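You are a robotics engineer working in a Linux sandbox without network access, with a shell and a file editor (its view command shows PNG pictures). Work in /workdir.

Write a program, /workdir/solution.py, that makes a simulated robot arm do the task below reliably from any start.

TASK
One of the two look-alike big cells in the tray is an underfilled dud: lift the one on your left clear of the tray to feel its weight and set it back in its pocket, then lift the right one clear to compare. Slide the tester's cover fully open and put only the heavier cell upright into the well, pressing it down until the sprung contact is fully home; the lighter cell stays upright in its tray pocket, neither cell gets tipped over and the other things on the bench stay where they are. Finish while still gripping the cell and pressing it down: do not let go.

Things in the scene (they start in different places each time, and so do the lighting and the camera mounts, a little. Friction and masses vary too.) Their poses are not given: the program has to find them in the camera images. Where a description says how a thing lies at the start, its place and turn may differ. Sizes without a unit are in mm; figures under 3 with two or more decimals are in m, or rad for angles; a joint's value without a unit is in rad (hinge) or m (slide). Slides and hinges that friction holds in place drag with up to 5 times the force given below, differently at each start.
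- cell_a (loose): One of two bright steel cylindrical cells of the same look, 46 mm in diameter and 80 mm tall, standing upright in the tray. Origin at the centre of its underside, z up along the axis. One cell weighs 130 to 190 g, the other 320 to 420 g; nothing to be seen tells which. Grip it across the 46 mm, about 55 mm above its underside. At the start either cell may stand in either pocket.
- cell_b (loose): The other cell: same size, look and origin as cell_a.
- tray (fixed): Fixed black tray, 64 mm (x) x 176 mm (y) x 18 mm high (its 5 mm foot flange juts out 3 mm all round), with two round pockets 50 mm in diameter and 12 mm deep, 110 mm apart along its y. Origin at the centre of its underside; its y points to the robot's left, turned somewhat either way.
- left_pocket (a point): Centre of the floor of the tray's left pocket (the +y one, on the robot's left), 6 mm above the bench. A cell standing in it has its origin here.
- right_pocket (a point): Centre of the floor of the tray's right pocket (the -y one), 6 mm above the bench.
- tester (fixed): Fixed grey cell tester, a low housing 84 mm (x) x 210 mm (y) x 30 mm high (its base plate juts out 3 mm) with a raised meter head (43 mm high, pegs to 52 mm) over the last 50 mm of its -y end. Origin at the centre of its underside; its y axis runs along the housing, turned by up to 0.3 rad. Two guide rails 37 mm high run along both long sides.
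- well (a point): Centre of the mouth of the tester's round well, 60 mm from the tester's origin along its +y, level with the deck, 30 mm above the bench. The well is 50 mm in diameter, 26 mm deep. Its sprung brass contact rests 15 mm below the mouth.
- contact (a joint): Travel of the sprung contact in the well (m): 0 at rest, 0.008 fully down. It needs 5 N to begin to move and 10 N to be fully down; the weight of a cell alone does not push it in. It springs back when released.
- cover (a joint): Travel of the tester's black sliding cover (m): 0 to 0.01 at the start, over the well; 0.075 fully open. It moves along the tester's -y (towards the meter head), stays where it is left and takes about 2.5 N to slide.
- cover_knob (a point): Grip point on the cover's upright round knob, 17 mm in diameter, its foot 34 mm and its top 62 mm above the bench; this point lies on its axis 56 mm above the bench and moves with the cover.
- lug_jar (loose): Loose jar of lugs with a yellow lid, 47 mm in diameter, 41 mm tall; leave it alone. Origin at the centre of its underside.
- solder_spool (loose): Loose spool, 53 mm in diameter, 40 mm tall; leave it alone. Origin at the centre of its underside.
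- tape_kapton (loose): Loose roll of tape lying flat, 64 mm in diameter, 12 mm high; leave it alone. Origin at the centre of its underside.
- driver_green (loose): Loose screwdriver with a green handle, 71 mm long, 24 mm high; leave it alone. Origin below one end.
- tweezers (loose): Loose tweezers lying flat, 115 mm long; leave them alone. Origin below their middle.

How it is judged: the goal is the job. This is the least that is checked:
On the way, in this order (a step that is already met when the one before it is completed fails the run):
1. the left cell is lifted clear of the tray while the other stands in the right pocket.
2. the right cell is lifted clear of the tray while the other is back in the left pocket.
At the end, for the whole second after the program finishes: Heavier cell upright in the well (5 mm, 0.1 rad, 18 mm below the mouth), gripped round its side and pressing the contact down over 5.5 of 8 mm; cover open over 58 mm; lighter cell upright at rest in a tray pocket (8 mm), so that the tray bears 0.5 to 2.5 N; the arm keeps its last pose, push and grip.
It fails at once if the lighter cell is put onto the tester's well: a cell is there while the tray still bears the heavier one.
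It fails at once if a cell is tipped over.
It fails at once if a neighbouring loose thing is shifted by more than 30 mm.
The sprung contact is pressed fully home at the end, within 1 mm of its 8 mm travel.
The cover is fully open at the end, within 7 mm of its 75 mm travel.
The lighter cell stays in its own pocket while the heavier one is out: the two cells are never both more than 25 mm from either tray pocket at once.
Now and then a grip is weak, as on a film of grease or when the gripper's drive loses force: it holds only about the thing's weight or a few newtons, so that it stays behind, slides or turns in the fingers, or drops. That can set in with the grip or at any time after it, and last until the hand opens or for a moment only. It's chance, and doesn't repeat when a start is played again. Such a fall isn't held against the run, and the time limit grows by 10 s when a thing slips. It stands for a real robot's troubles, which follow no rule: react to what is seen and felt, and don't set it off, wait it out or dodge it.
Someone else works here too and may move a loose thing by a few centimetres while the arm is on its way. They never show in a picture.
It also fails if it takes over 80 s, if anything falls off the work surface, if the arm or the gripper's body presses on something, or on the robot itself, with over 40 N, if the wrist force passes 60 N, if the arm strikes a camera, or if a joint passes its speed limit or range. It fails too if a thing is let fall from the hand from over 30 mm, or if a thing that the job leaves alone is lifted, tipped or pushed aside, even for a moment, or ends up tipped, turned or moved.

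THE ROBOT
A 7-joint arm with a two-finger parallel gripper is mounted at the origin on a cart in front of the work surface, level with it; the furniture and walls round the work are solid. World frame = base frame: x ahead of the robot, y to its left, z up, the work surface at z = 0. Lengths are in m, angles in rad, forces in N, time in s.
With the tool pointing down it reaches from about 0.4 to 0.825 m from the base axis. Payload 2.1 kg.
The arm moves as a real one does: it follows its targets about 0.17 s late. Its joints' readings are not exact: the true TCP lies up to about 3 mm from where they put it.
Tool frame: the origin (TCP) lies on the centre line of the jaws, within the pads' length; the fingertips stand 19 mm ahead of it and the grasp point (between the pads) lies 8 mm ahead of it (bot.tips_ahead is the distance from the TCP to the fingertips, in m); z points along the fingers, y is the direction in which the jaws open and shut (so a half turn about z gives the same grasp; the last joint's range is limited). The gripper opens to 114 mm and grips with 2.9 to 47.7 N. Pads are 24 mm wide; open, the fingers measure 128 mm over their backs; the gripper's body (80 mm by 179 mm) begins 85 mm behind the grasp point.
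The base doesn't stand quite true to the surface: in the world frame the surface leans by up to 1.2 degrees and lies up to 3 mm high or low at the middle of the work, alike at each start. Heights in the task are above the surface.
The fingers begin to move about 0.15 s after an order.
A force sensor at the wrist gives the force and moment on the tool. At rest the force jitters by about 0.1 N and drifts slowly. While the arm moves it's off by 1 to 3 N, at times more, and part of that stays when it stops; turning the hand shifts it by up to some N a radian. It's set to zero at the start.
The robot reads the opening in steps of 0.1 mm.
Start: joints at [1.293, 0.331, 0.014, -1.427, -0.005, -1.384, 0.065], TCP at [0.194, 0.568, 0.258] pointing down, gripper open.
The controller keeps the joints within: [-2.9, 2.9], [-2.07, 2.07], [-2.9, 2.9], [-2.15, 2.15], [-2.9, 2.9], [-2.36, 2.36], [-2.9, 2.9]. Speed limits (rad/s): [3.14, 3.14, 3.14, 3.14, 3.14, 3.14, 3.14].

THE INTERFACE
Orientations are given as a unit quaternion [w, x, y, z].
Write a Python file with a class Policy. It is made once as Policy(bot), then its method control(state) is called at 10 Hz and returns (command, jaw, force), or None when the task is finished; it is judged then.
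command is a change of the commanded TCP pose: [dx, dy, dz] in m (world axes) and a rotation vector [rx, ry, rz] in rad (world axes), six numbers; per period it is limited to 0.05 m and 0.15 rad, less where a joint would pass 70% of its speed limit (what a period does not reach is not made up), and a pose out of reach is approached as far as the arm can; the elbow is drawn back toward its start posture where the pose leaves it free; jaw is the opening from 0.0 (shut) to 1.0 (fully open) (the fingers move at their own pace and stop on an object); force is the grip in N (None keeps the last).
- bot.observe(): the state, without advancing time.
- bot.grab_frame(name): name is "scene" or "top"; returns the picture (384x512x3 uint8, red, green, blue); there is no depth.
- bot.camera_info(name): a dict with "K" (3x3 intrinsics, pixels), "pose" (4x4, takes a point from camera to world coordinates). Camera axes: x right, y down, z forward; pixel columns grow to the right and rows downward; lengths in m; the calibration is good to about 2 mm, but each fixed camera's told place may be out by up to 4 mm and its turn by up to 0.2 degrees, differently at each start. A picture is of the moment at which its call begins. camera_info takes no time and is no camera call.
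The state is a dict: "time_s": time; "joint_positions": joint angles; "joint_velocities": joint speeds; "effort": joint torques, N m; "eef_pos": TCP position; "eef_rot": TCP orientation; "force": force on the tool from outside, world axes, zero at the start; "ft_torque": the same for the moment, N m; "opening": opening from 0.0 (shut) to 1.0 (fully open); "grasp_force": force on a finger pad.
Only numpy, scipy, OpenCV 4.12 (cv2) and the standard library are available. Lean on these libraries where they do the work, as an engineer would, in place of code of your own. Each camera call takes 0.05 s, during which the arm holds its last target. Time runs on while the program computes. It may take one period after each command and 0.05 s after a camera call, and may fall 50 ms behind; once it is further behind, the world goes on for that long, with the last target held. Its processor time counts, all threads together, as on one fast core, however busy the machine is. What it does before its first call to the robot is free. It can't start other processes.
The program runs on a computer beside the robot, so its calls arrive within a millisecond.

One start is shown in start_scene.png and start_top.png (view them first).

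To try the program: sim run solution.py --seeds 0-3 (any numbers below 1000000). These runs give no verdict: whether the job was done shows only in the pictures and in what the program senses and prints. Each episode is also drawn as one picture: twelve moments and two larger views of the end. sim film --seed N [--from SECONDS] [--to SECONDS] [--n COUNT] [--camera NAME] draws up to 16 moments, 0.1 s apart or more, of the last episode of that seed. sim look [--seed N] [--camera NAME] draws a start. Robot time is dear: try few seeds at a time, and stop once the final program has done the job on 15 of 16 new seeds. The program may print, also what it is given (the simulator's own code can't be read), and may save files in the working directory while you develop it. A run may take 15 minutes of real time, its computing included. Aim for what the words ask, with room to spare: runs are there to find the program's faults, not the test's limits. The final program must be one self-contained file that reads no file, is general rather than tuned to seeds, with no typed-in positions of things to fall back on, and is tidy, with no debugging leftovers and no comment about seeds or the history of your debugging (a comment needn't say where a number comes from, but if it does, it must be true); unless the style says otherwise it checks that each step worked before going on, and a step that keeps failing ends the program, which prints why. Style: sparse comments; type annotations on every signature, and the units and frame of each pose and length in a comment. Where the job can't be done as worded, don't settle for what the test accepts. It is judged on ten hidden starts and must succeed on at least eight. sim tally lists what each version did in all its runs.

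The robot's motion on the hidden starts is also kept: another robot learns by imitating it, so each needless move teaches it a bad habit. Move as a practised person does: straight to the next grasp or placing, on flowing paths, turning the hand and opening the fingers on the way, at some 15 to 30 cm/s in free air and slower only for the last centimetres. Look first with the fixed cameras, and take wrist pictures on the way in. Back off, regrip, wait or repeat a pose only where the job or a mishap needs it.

View /workdir/start_scene.png

View /workdir/start_top.png

```bash
cd /workdir; ls -la; sim --help; sim run --help; sim look --help; sim film --help; python3 -V; nproc
```

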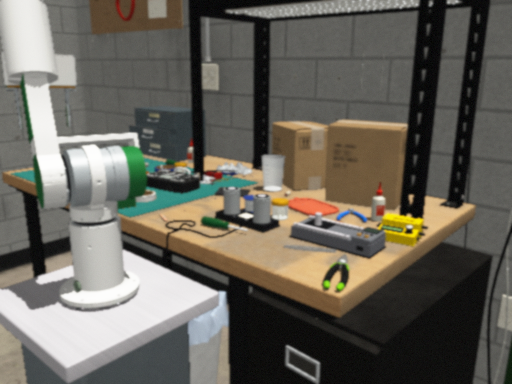

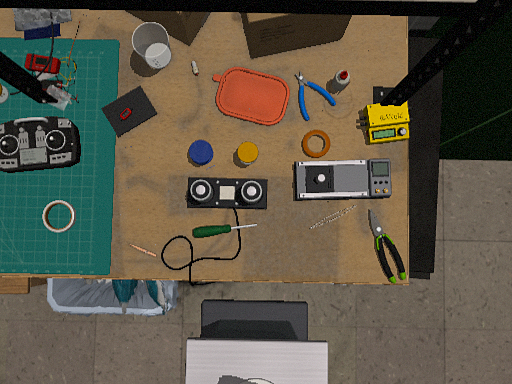

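```text
total 664
drwxr-xr-x  3 agent agent   4096 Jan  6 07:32 .
drwxr-xr-x 23 root  root    4096 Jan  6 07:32 ..
drwxr-xr-x  2 agent agent   4096 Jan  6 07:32 pics
-rw-r--r--  1 agent agent 298076 Jan  1  1970 start_scene.png
-rw-r--r--  1 agent agent 365175 Jan  1  1970 start_top.png
usage: sim [-h] {run,look,film,tally} ...

positional arguments:
  {run,look,film,tally}

options:
  -h, --help            show this help message and exit
usage: sim run [-h] [--seeds SEEDS] [--film] program

positional arguments:
  program

options:
  -h, --help     show this help message and exit
  --seeds SEEDS
  --film
usage: sim look [-h] [--seed SEED] [--camera CAMERA]

options:
  -h, --help       show this help message and exit
  --seed SEED
  --camera CAMERA
usage: sim film [-h] [--seed SEED] [--from START] [--to STOP] [--n N]
                [--camera CAMERA]

options:
  -h, --help       show this help message and exit
  --seed SEED
  --from START
  --to STOP
  --n N
  --camera CAMERA
Python 3.13.15
4
```

```bash
cd /workdir; mkdir -p data; cat > grab.py <<'E'
import numpy as np, pickle, os, time
class Policy:
    def __init__(s, bot):
        d={}
        for n in ("top","scene"):
            d[n]=[bot.grab_frame(n) for _ in range(3)]; d[n+"_i"]=bot.camera_info(n)
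        d["s"]=bot.observe()
        k=len(os.listdir("data"))
        pickle.dump(d,open("data/%d_%d.pkl"%(time.time()*1000,os.getpid()),"wb"))
        np.set_printoptions(precision=4,suppress=True)
        print(d["top_i"],d["scene_i"],d["s"],bot.tips_ahead)
    def control(s,st): return None
E
time sim run grab.py --seeds 0-1; ls data pics
```

```text
seed 0: ran (1.6 s)
  peaks (forces smoothed over 0.04 s; joint_speed as a share of its limit): {'wrist_N': 0.45, 'joint_speed': 0.01}
  printed:
    {'K': array([[600.462 ,   0.    , 250.5679],
           [  0.    , 600.462 , 183.7762],
           [  0.    ,   0.    ,   1.    ]]), 'pose': array([[ 0.0041, -0.996 ,  0.0898,  0.3801],
           [-1.    , -0.0044, -0.0041,  0.063 ],
           [ 0.0044, -0.0897, -0.996 ,  1.3754],
           [ 0.    ,  0.    ,  0.    ,  1.    ]])} {'K': array([[460.495 ,   0.    , 259.7933],
           [  0.    , 460.495 , 194.5523],
           [  0.    ,   0.    ,   1.    ]]), 'pose': array([[ 0.6522, -0.2014,  0.7308, -0.4155],
           [-0.7578, -0.1498,  0.635 , -0.7472],
           [-0.0185, -0.968 , -0.2503,  0.3699],
           [ 0.    ,  0.    ,  0.    ,  1.    ]])} {'time_s': 0.3, 'joint_positions': array([ 1.2913,  0.3348,  0.017 , -1.4272, -0.0003, -1.3803,  0.0624]), 'joint_velocities': array([ 0.004 , -0.0001,  0.0044,  0.0015,  0.0165, -0.0025, -0.0004]), 'effort': array([  0.5559, -19.3321,  -0.5411,  12.4948,  -0.3369,  -0.0173,
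             0.0153]), 'eef_pos': array([0.1923, 0.5698, 0.2548]), 'eef_rot': array([-0.0018,  0.8124,  0.5831, -0.0019]), 'force': array([-0.1137, -0.4665,  0.1744]), 'ft_torque': array([-0.0399,  0.0028, -0.0244]), 'grasp_force': 0.0, 'opening': 1.0002113792496037} 0.019
seed 1: ran (1.6 s)
  peaks (forces smoothed over 0.04 s; joint_speed as a share of its limit): {'wrist_N': 0.45, 'joint_speed': 0.01}
  printed:
    {'K': array([[600.462 ,   0.    , 250.5679],
           [  0.    , 600.462 , 183.7762],
           [  0.    ,   0.    ,   1.    ]]), 'pose': array([[-0.0195, -0.9977,  0.065 ,  0.3824],
           [-0.9998,  0.0188, -0.0105,  0.0515],
           [ 0.0092, -0.0652, -0.9978,  1.3726],
           [ 0.    ,  0.    ,  0.    ,  1.    ]])} {'K': array([[460.495 ,   0.    , 259.7933],
           [  0.    , 460.495 , 194.5523],
           [  0.    ,   0.    ,   1.    ]]), 'pose': array([[ 0.6541, -0.1862,  0.7332, -0.4002],
           [-0.7564, -0.1716,  0.6312, -0.7294],
           [ 0.0082, -0.9674, -0.2531,  0.3747],
           [ 0.    ,  0.    ,  0.    ,  1.    ]])} {'time_s': 0.3, 'joint_positions': array([ 1.2913,  0.3348,  0.017 , -1.4272, -0.0003, -1.3803,  0.0625]), 'joint_velocities': array([ 0.004 , -0.0009,  0.0042,  0.0018,  0.0166, -0.002 , -0.0008]), 'effort': array([  0.5631, -19.3292,  -0.5416,  12.4948,  -0.3415,  -0.0272,
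             0.0222]), 'eef_pos': array([0.1923, 0.5698, 0.2548]), 'eef_rot': array([-0.0019,  0.8124,  0.583 , -0.0019]), 'force': array([ 0.1376, -0.0546,  0.1101]), 'ft_torque': array([-0.0278, -0.0203,  0.0073]), 'grasp_force': 0.0, 'opening': 1.0002113792496037} 0.019
2 run
data:
1799220752259_863.pkl
1799220752366_864.pkl

pics:

real	0m5.811s
user	0m0.023s
sys	0m0.005s
```

```bash
cd /workdir; sed -i '/print(/d' grab.py; rm data/*; for i in 0 1 2 3 4 5 6 7 8 9 10 11; do sim run grab.py --seeds $i >/dev/null; mv data/1*_*.pkl data/s$i.pkl; done; ls data pics; cat > v.py <<'E'
import pickle,cv2,numpy as np
T=[];S=[]
for i in range(12):
    d=pickle.load(open(f"data/s{i}.pkl","rb"))
    T.append(cv2.resize(d["top"][0][90:290,130:450],None,fx=2,fy=2,interpolation=cv2.INTER_CUBIC))
    S.append(cv2.resize(d["scene"][0][150:290,170:426],None,fx=2.5,fy=2.5,interpolation=cv2.INTER_CUBIC))
for n,L in(("T",T),("S",S)):
    cv2.imwrite(n+".png",np.vstack([np.hstack(L[i:i+3]) for i in range(0,12,3)])[...,::-1])
print(np.std(np.array(d["top"],float),axis=0).mean())
E
python3 v.py
```

View /workdir/T.png

View /workdir/S.png

```text
data:
s0.pkl
s1.pkl
s10.pkl
s11.pkl
s2.pkl
s3.pkl
s4.pkl
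s5.pkl
s6.pkl
s7.pkl
s8.pkl
s9.pkl

pics:
2.437858492978115
```

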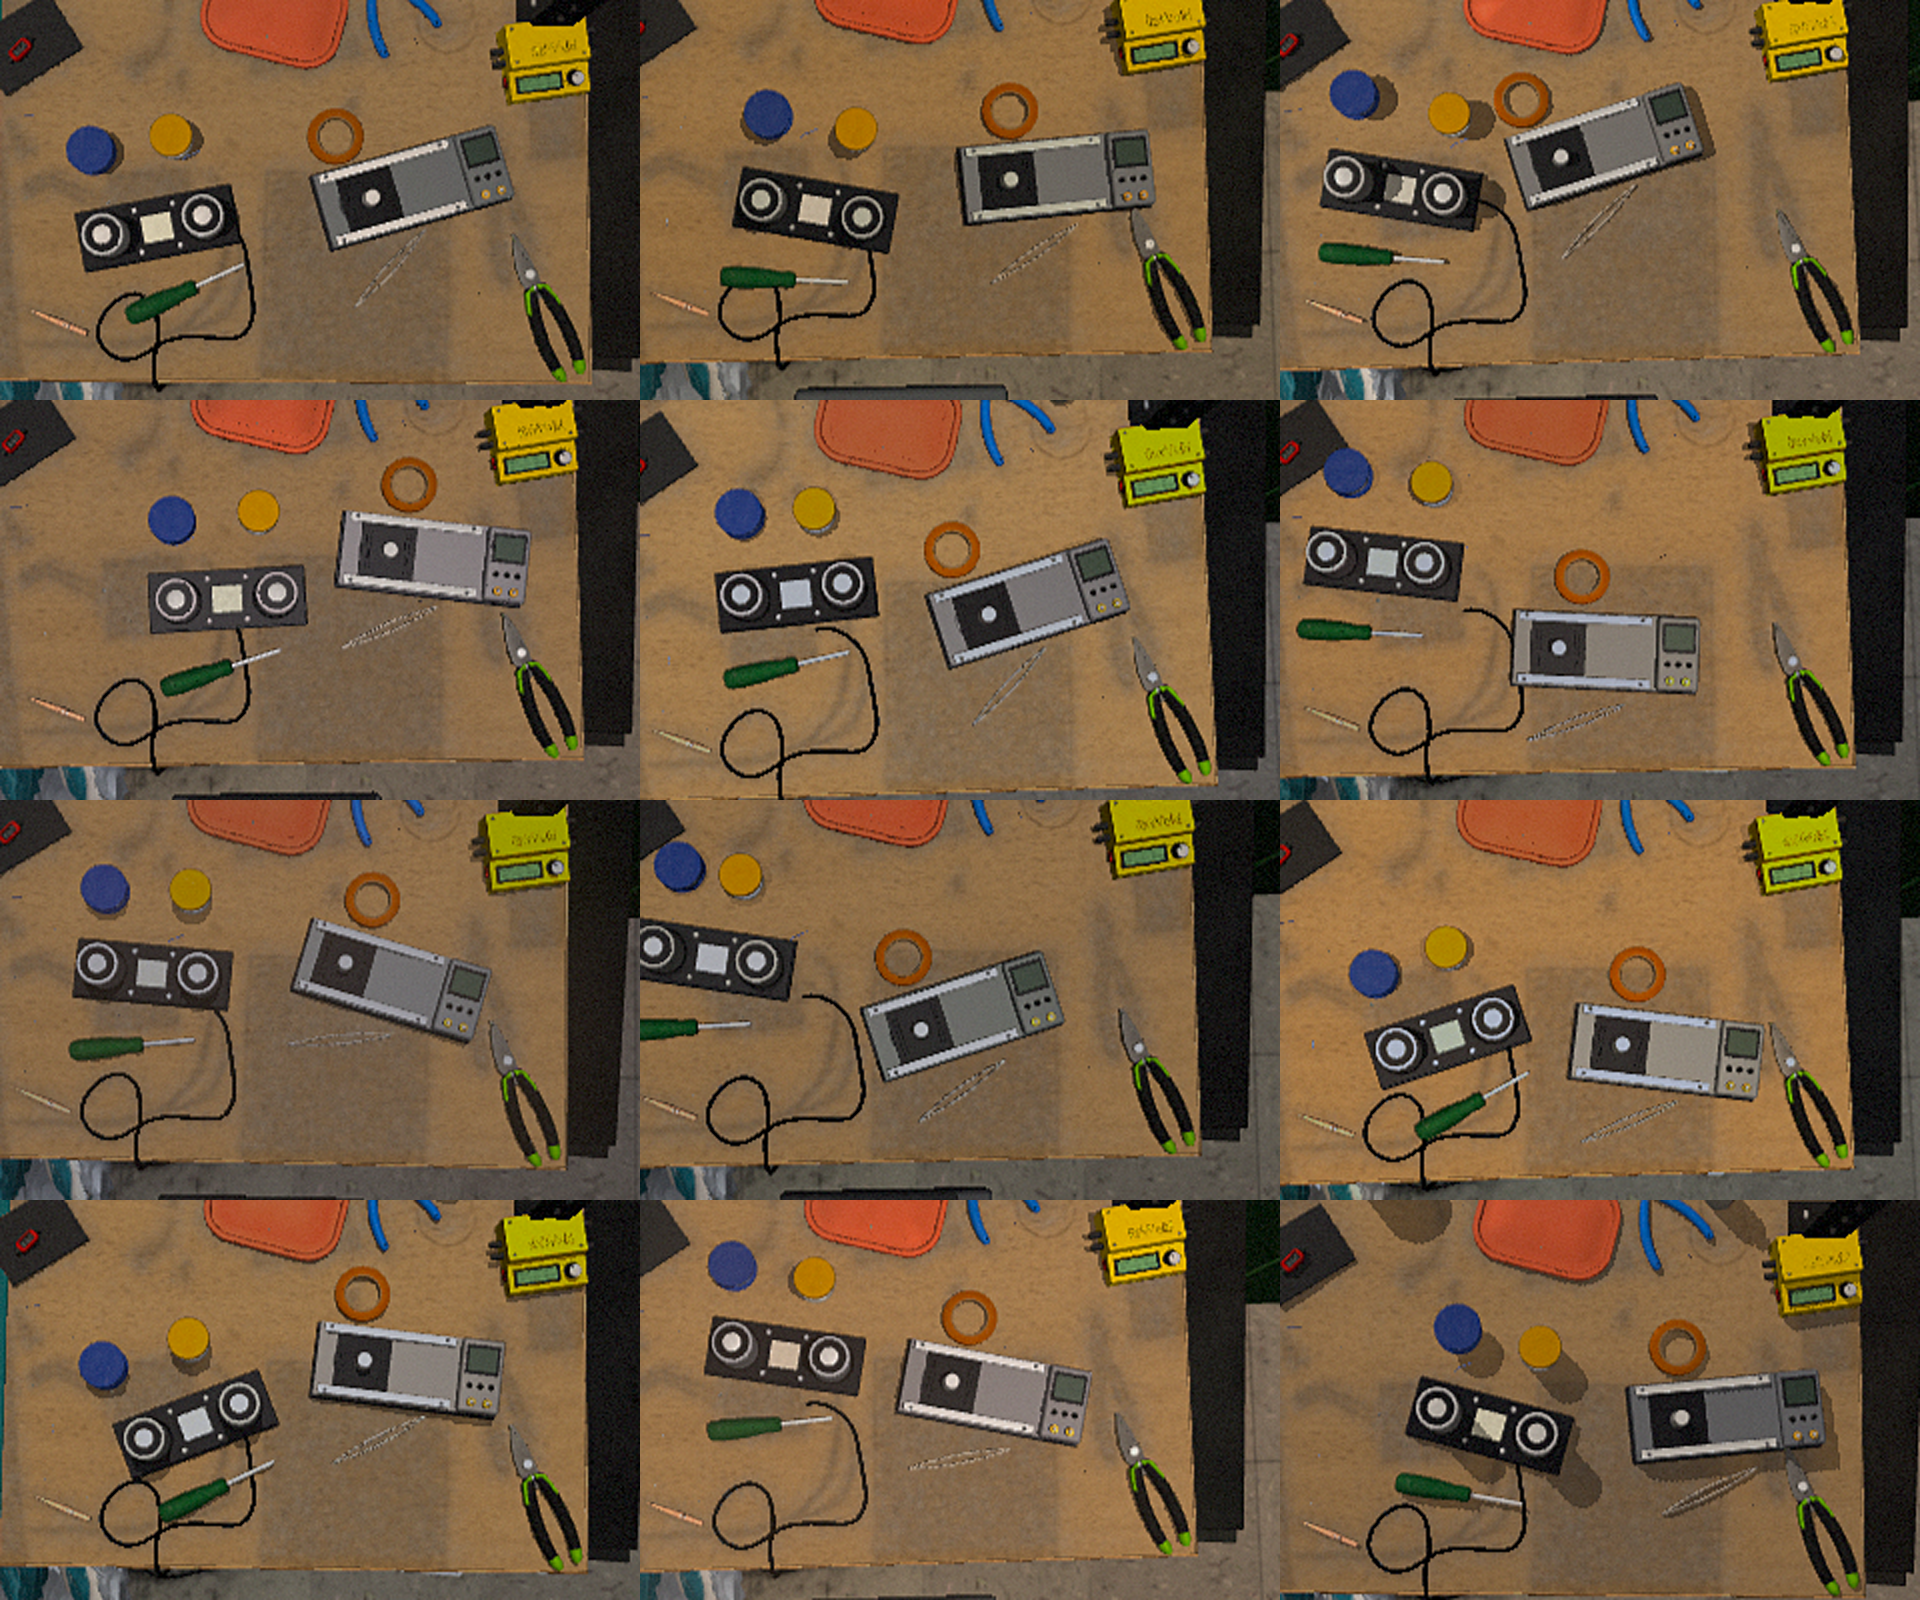

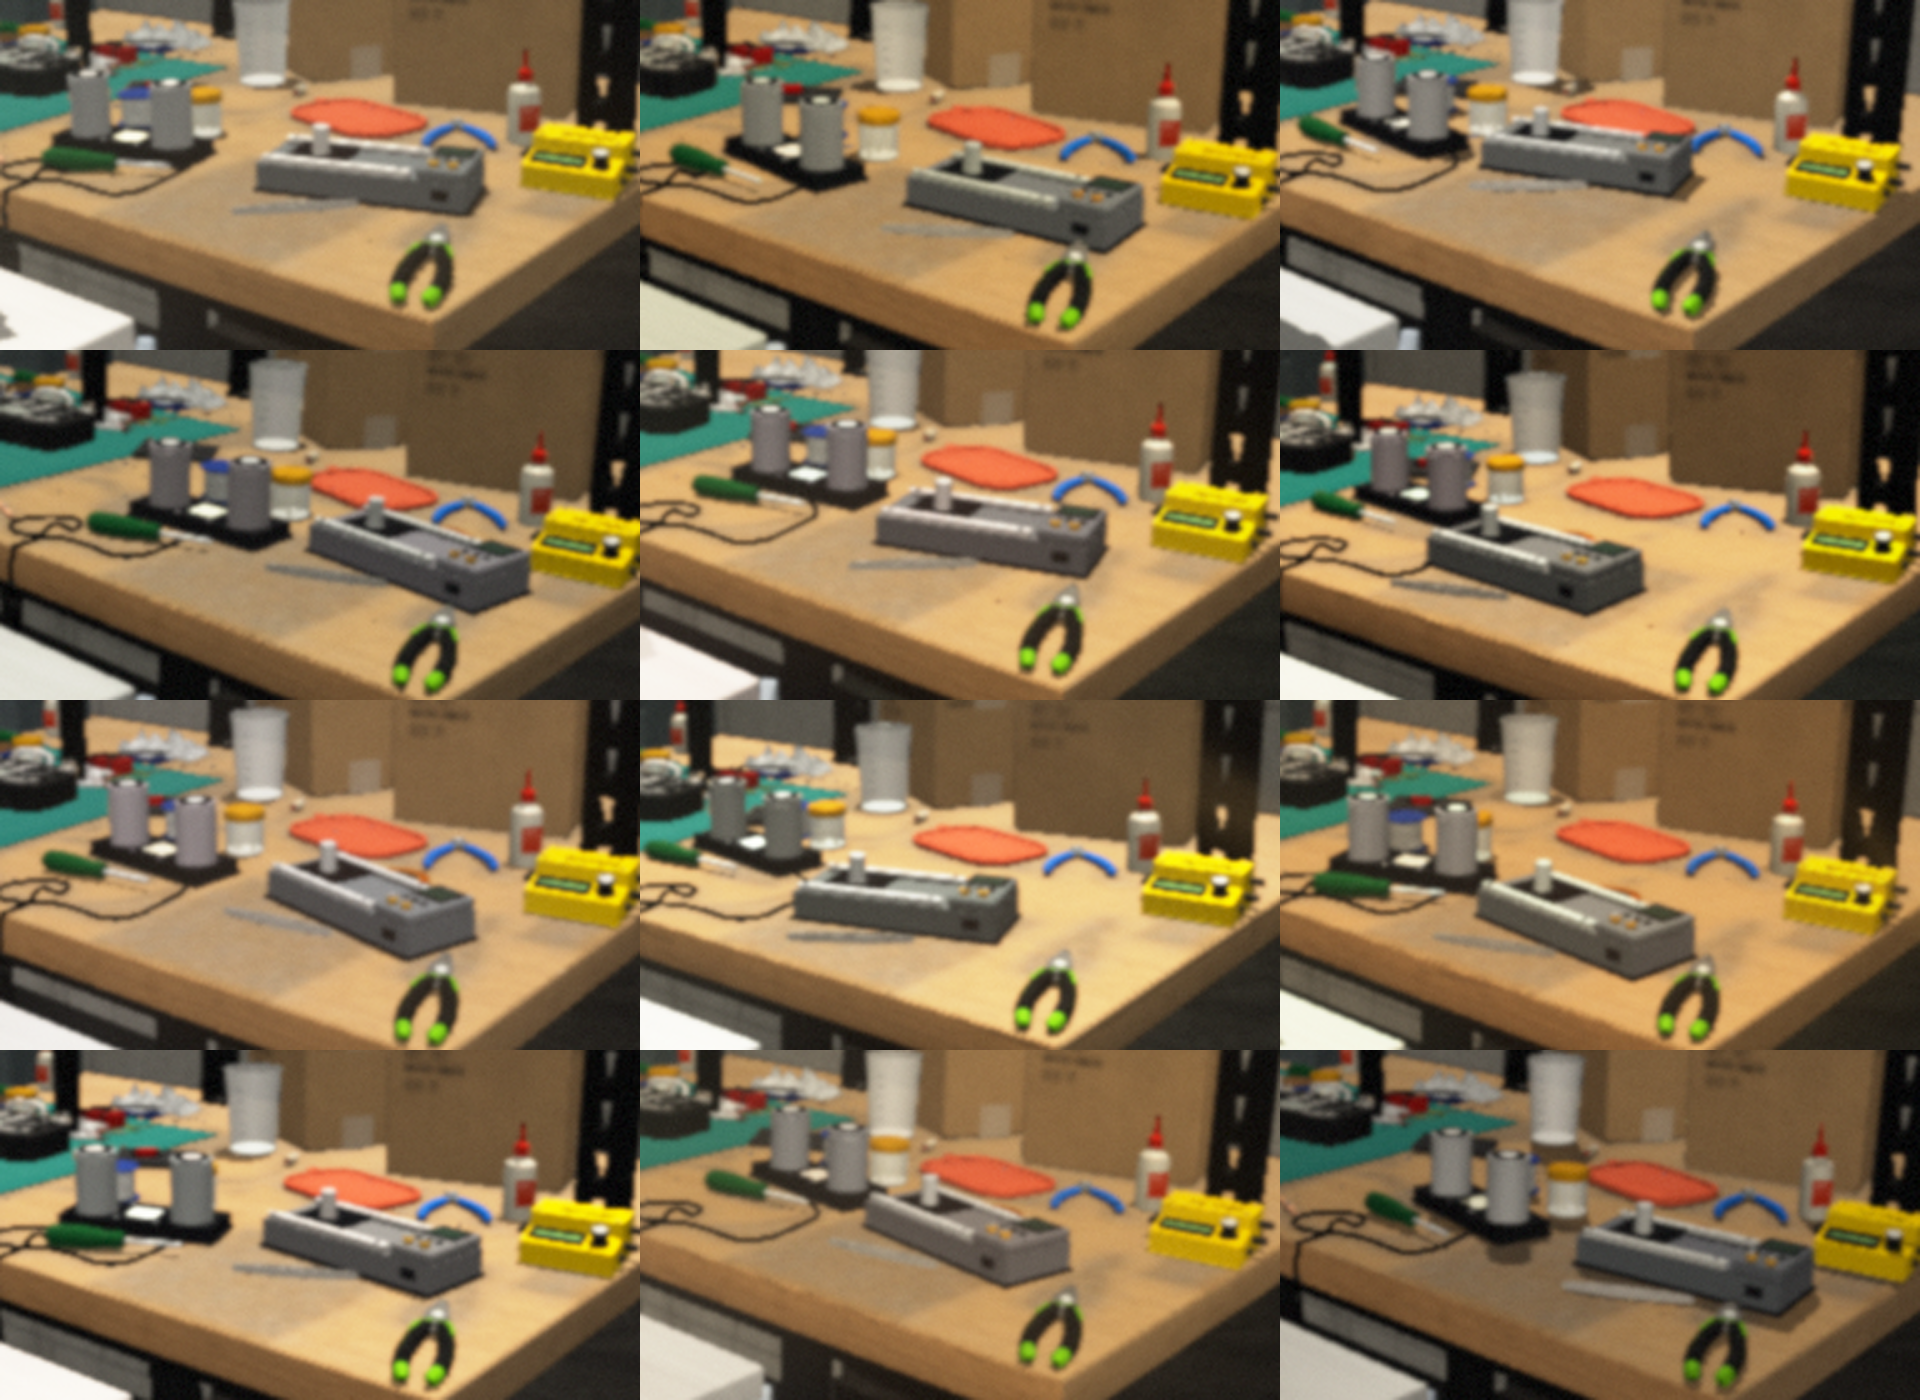

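```bash
cd /workdir; cat > v2.py <<'E'
import pickle,cv2,numpy as np
def rect(img,info,z,x1,y1,res,w,h):
    # px (u,v): y=y1-u*res, x=x1-v*res
    T=np.linalg.inv(info["pose"])
    A=np.array([[0,-res,x1],[-res,0,y1],[0,0,z],[0,0,1]])
    H=info["K"]@(T@A)[:3]
    return cv2.warpPerspective(img,H,(w,h),flags=cv2.INTER_CUBIC|cv2.WARP_INVERSE_MAP)
L=[]
for i in (1,2,11):
    d=pickle.load(open(f"data/s{i}.pkl","rb"))
    im=np.mean(d["top"],0).astype(np.uint8)
    L.append(rect(im,d["top_i"],0.035,0.62,0.25,0.0003,1900,650))
cv2.imwrite("T.png",np.vstack(L)[...,::-1])
E
python3 v2.py
```

View /workdir/T.png

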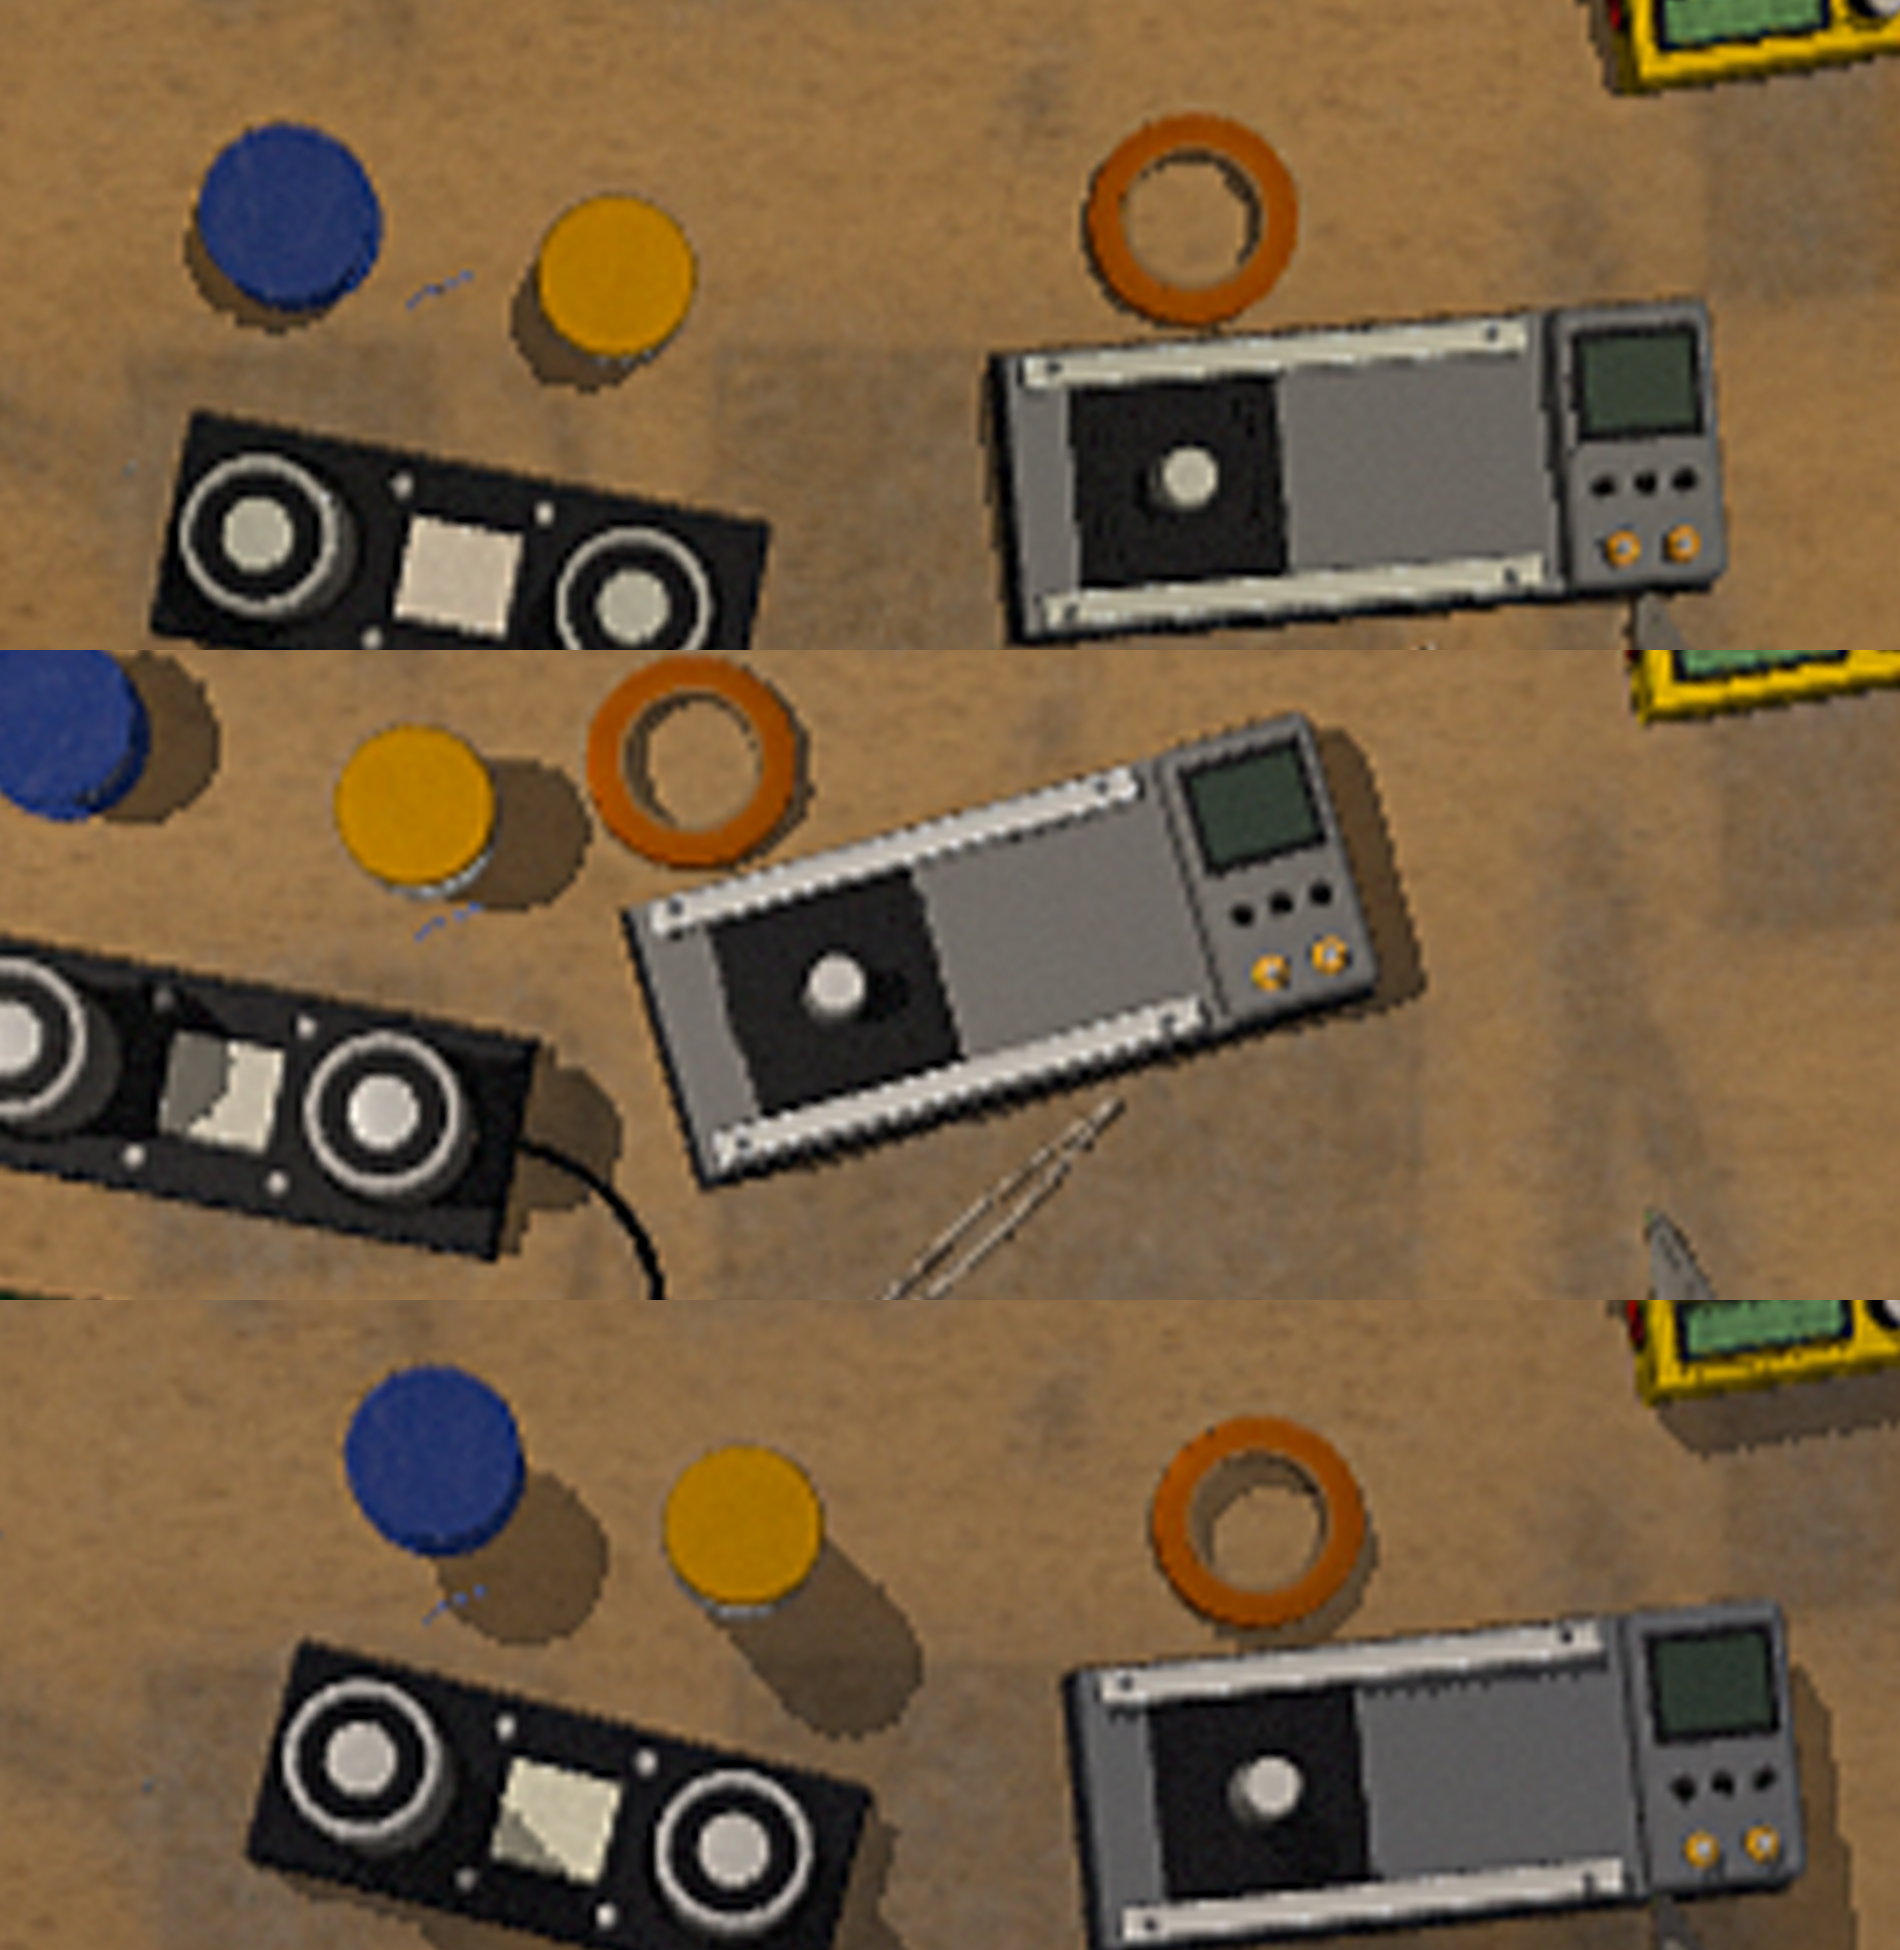

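```bash
cd /workdir; cat > vis.py <<'E'
import cv2, numpy as np
from scipy.optimize import minimize
from scipy.ndimage import map_coordinates
cv2.setNumThreads(1)
def rot2(a): return np.array([[np.cos(a),-np.sin(a)],[np.sin(a),np.cos(a)]])
class View:
    def __init__(s,img,info):
        s.img=img.min(axis=2).astype(np.float32)
        s.P=info["K"]@np.linalg.inv(info["pose"])[:3]
    def patch(s,c,yaw,z,half,res):
        # rows: local x, cols: local y
        n=np.round(np.array(half)/res).astype(int)
        R=rot2(yaw); o=c-R@(n*res)
        A=np.array([[R[0,1]*res,R[0,0]*res,o[0]],[R[1,1]*res,R[1,0]*res,o[1]],[0,0,z],[0,0,1]])
        return cv2.warpPerspective(s.img,s.P@A,(2*n[1]+1,2*n[0]+1),flags=cv2.INTER_CUBIC|cv2.WARP_INVERSE_MAP,borderMode=cv2.BORDER_REPLICATE)
def draw(f,half,res):
    n=np.round(np.array(half)/res).astype(int); k=5
    x,y=[(np.arange((2*m+1)*k)-((2*m+1)*k-1)/2)*res/k for m in n]
    t=f(x[:,None],y[None,:]).astype(np.float32)
    t=cv2.resize(t,(2*n[1]+1,2*n[0]+1),interpolation=cv2.INTER_AREA)
    return cv2.GaussianBlur(t,(0,0),0.0009/res)
def cell(x,y):
    r=np.hypot(x,y); return (r<.010)+0.8*((r>.019)&(r<.0228))
def knob(x,y): return np.hypot(x,y)<.0085
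def tester(x,y):
    rail=(abs(abs(x)-.036)<.005)&(abs(y)<.076)
    return np.where(rail,1,np.where(abs(x)<.042,.4,.15))
def match(v,f,fh,c,yaw,z,reach,res):
    t=draw(f,fh,res); p=v.patch(c,yaw,z,np.round(np.array(fh)/res)*res+reach,res)
    m=cv2.matchTemplate(p,t,cv2.TM_CCOEFF_NORMED)
    return m
def peak(m,c,yaw,res):
    i,j=np.unravel_index(m.argmax(),m.shape); d=np.array([i,j],float)
    if 0<i<m.shape[0]-1 and 0<j<m.shape[1]-1:
        for k,(a,b,e) in enumerate((m[i-1:i+2,j],m[i,j-1:j+2])): d[k]+=.5*(a-e)/(a-2*b+e)
    return c+rot2(yaw)@((d-(np.array(m.shape)-1)/2)*res),m.max()
if __name__=="__main__":
  import pickle,time
  np.set_printoptions(precision=4,suppress=True)
  TT=[];CC=[]
  for i in range(12):
    d=pickle.load(open(f"data/s{i}.pkl","rb")); v=View(d["top"][0],d["top_i"]); t0=time.time()
    c0=np.array([.58,0])
    m=match(v,cell,(.024,.024),c0,0,.086,np.array([.24,.45]),.002)
    cs=[]
    for k in range(3):
        p,s=peak(m,c0,0,.002); a,b=np.unravel_index(m.argmax(),m.shape); cv2.circle(m,(int(b),int(a)),15,-1,-1)
        p,s2=peak(match(v,cell,(.024,.024),p,0,.086,.004,.001),p,0,.001); cs.append((p,s,s2))
    best=max(((*peak(match(v,tester,(.046,.082),c0,a,.037,np.array([.24,.45]),.004),c0,a,.004),a) for a in np.arange(-.36,.37,.06)),key=lambda r:r[1])
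    p,s,a=best
    A=a+np.linspace(-.05,.05,11)
    R=[peak(match(v,tester,(.046,.082),p,b,.037,.008,.001),p,b,.001) for b in A]
    k=np.argmax([r[1] for r in R]); q=np.polyfit(A[k-1:k+2],[r[1] for r in R[k-1:k+2]],2); a=-q[1]/2/q[0]
    p,s2=peak(match(v,tester,(.046,.082),p,a,.037,.008,.001),p,a,.001)
    kc=p+rot2(a)@[0,.03]
    kp,ks=peak(match(v,knob,(.016,.016),kc,a,.062,np.array([.006,.02]),.001),kc,a,.001)
    print(i,[f"{c[0]} {c[2]:.2f}" for c in cs[:2]],"3rd %.2f"%cs[2][1],"sep %.1f"%(1e3*np.linalg.norm(cs[0][0]-cs[1][0])),p,"%.3f %.2f %.2f"%(a,s,s2),rot2(-a)@(kp-p)*1e3,"%.2f"%ks,"t %.2f"%(time.time()-t0))
    TT.append(v.patch(p,a,.037,(.06,.14),.00025)); CC.append(v.patch(cs[0][0],0,.086,(.06,.04),.00025))
  cv2.imwrite("T.png",np.hstack([np.mean(TT,0),np.mean(CC,0)])*1.3)
E
python3 vis.py
```

View /workdir/T.png

```text
0 ['[0.4462 0.2077] 0.96', '[0.4672 0.1003] 0.97'] 3rd 0.64 sep 109.5 [ 0.4975 -0.1112] 0.282 0.73 0.78 [-0.5459 27.0501] 0.97 t 0.05
1 ['[0.4361 0.0599] 0.96', '[0.4568 0.168 ] 0.95'] 3rd 0.64 sep 110.0 [ 0.4784 -0.1359] 0.080 0.59 0.69 [-0.6657 32.5111] 0.97 t 0.05
2 ['[0.4987 0.2402] 0.97', '[0.4771 0.1319] 0.96'] 3rd 0.62 sep 110.4 [ 0.5251 -0.0271] 0.282 0.70 0.73 [-0.7633 28.6659] 0.97 t 0.04
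3 ['[0.4667 0.1183] 0.95', '[0.473  0.0077] 0.95'] 3rd 0.60 sep 110.8 [ 0.5174 -0.1493] -0.127 0.69 0.68 [-0.279 28.976] 0.97 t 0.04
4 ['[0.5095 0.0776] 0.96', '[0.5007 0.1866] 0.96'] 3rd 0.59 sep 109.3 [ 0.4806 -0.1064] 0.279 0.56 0.67 [-0.3392 26.852 ] 0.98 t 0.04
5 ['[0.5167 0.1494] 0.93', '[0.5309 0.257 ] 0.94'] 3rd 0.60 sep 108.5 [ 0.4192 -0.0297] -0.067 0.63 0.68 [-0.102  31.8432] 0.96 t 0.04
6 ['[0.4923 0.0845] 0.96', '[0.5005 0.1952] 0.96'] 3rd 0.58 sep 111.1 [ 0.5021 -0.1129] -0.267 0.64 0.66 [-0.593  34.1413] 0.97 t 0.04
7 ['[0.5225 0.2666] 0.96', '[0.5053 0.157 ] 0.96'] 3rd 0.56 sep 111.0 [ 0.4386 -0.0466] 0.300 0.70 0.74 [-0.3383 28.3221] 0.96 t 0.04
8 ['[0.4269 0.1742] 0.95', '[0.4571 0.0687] 0.95'] 3rd 0.62 sep 109.8 [ 0.4223 -0.104 ] -0.148 0.62 0.65 [-0.2829 30.3288] 0.97 t 0.04
9 ['[0.4301 0.166 ] 0.96', '[0.4694 0.0624] 0.96'] 3rd 0.64 sep 110.8 [ 0.5194 -0.1058] -0.112 0.68 0.67 [-0.6081 28.897 ] 0.97 t 0.04
10 ['[0.5353 0.1882] 0.95', '[0.5165 0.0815] 0.96'] 3rd 0.63 sep 108.3 [ 0.4821 -0.0833] -0.215 0.70 0.74 [-0.6816 28.8729] 0.98 t 0.04
11 ['[0.4776 0.1382] 0.95', '[0.4514 0.0308] 0.95'] 3rd 0.66 sep 110.5 [ 0.4755 -0.1579] 0.104 0.66 0.75 [-0.3344 30.7472] 0.96 t 0.04
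[ WARN:0@0.906] global loadsave.cpp:1063 imwrite_ Unsupported depth image for selected encoder is fallbacked to CV_8U.
```

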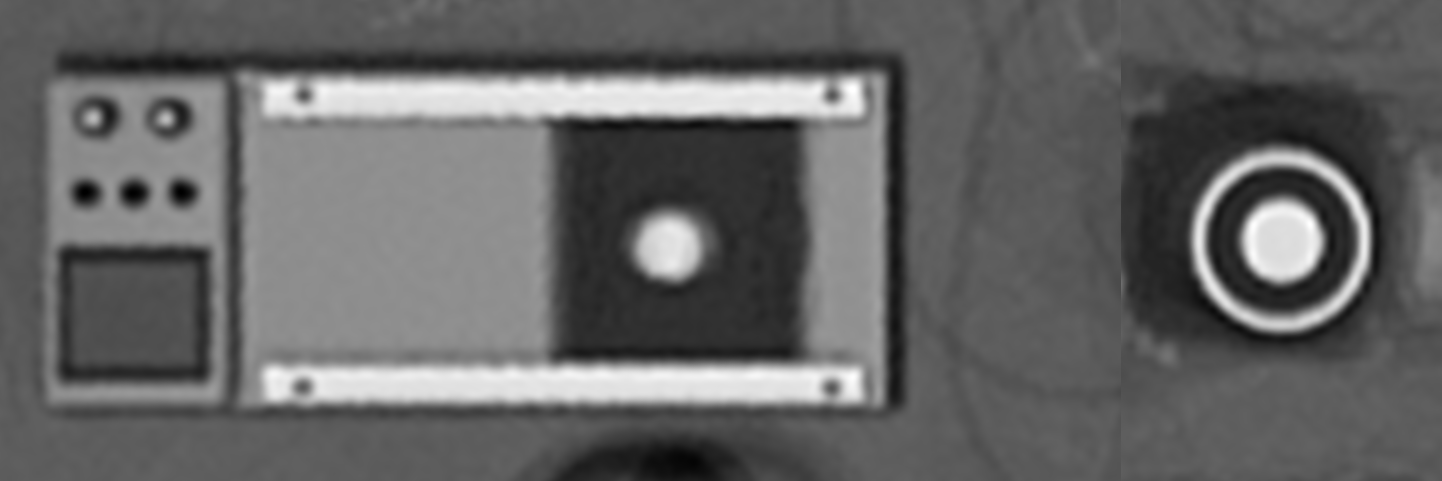

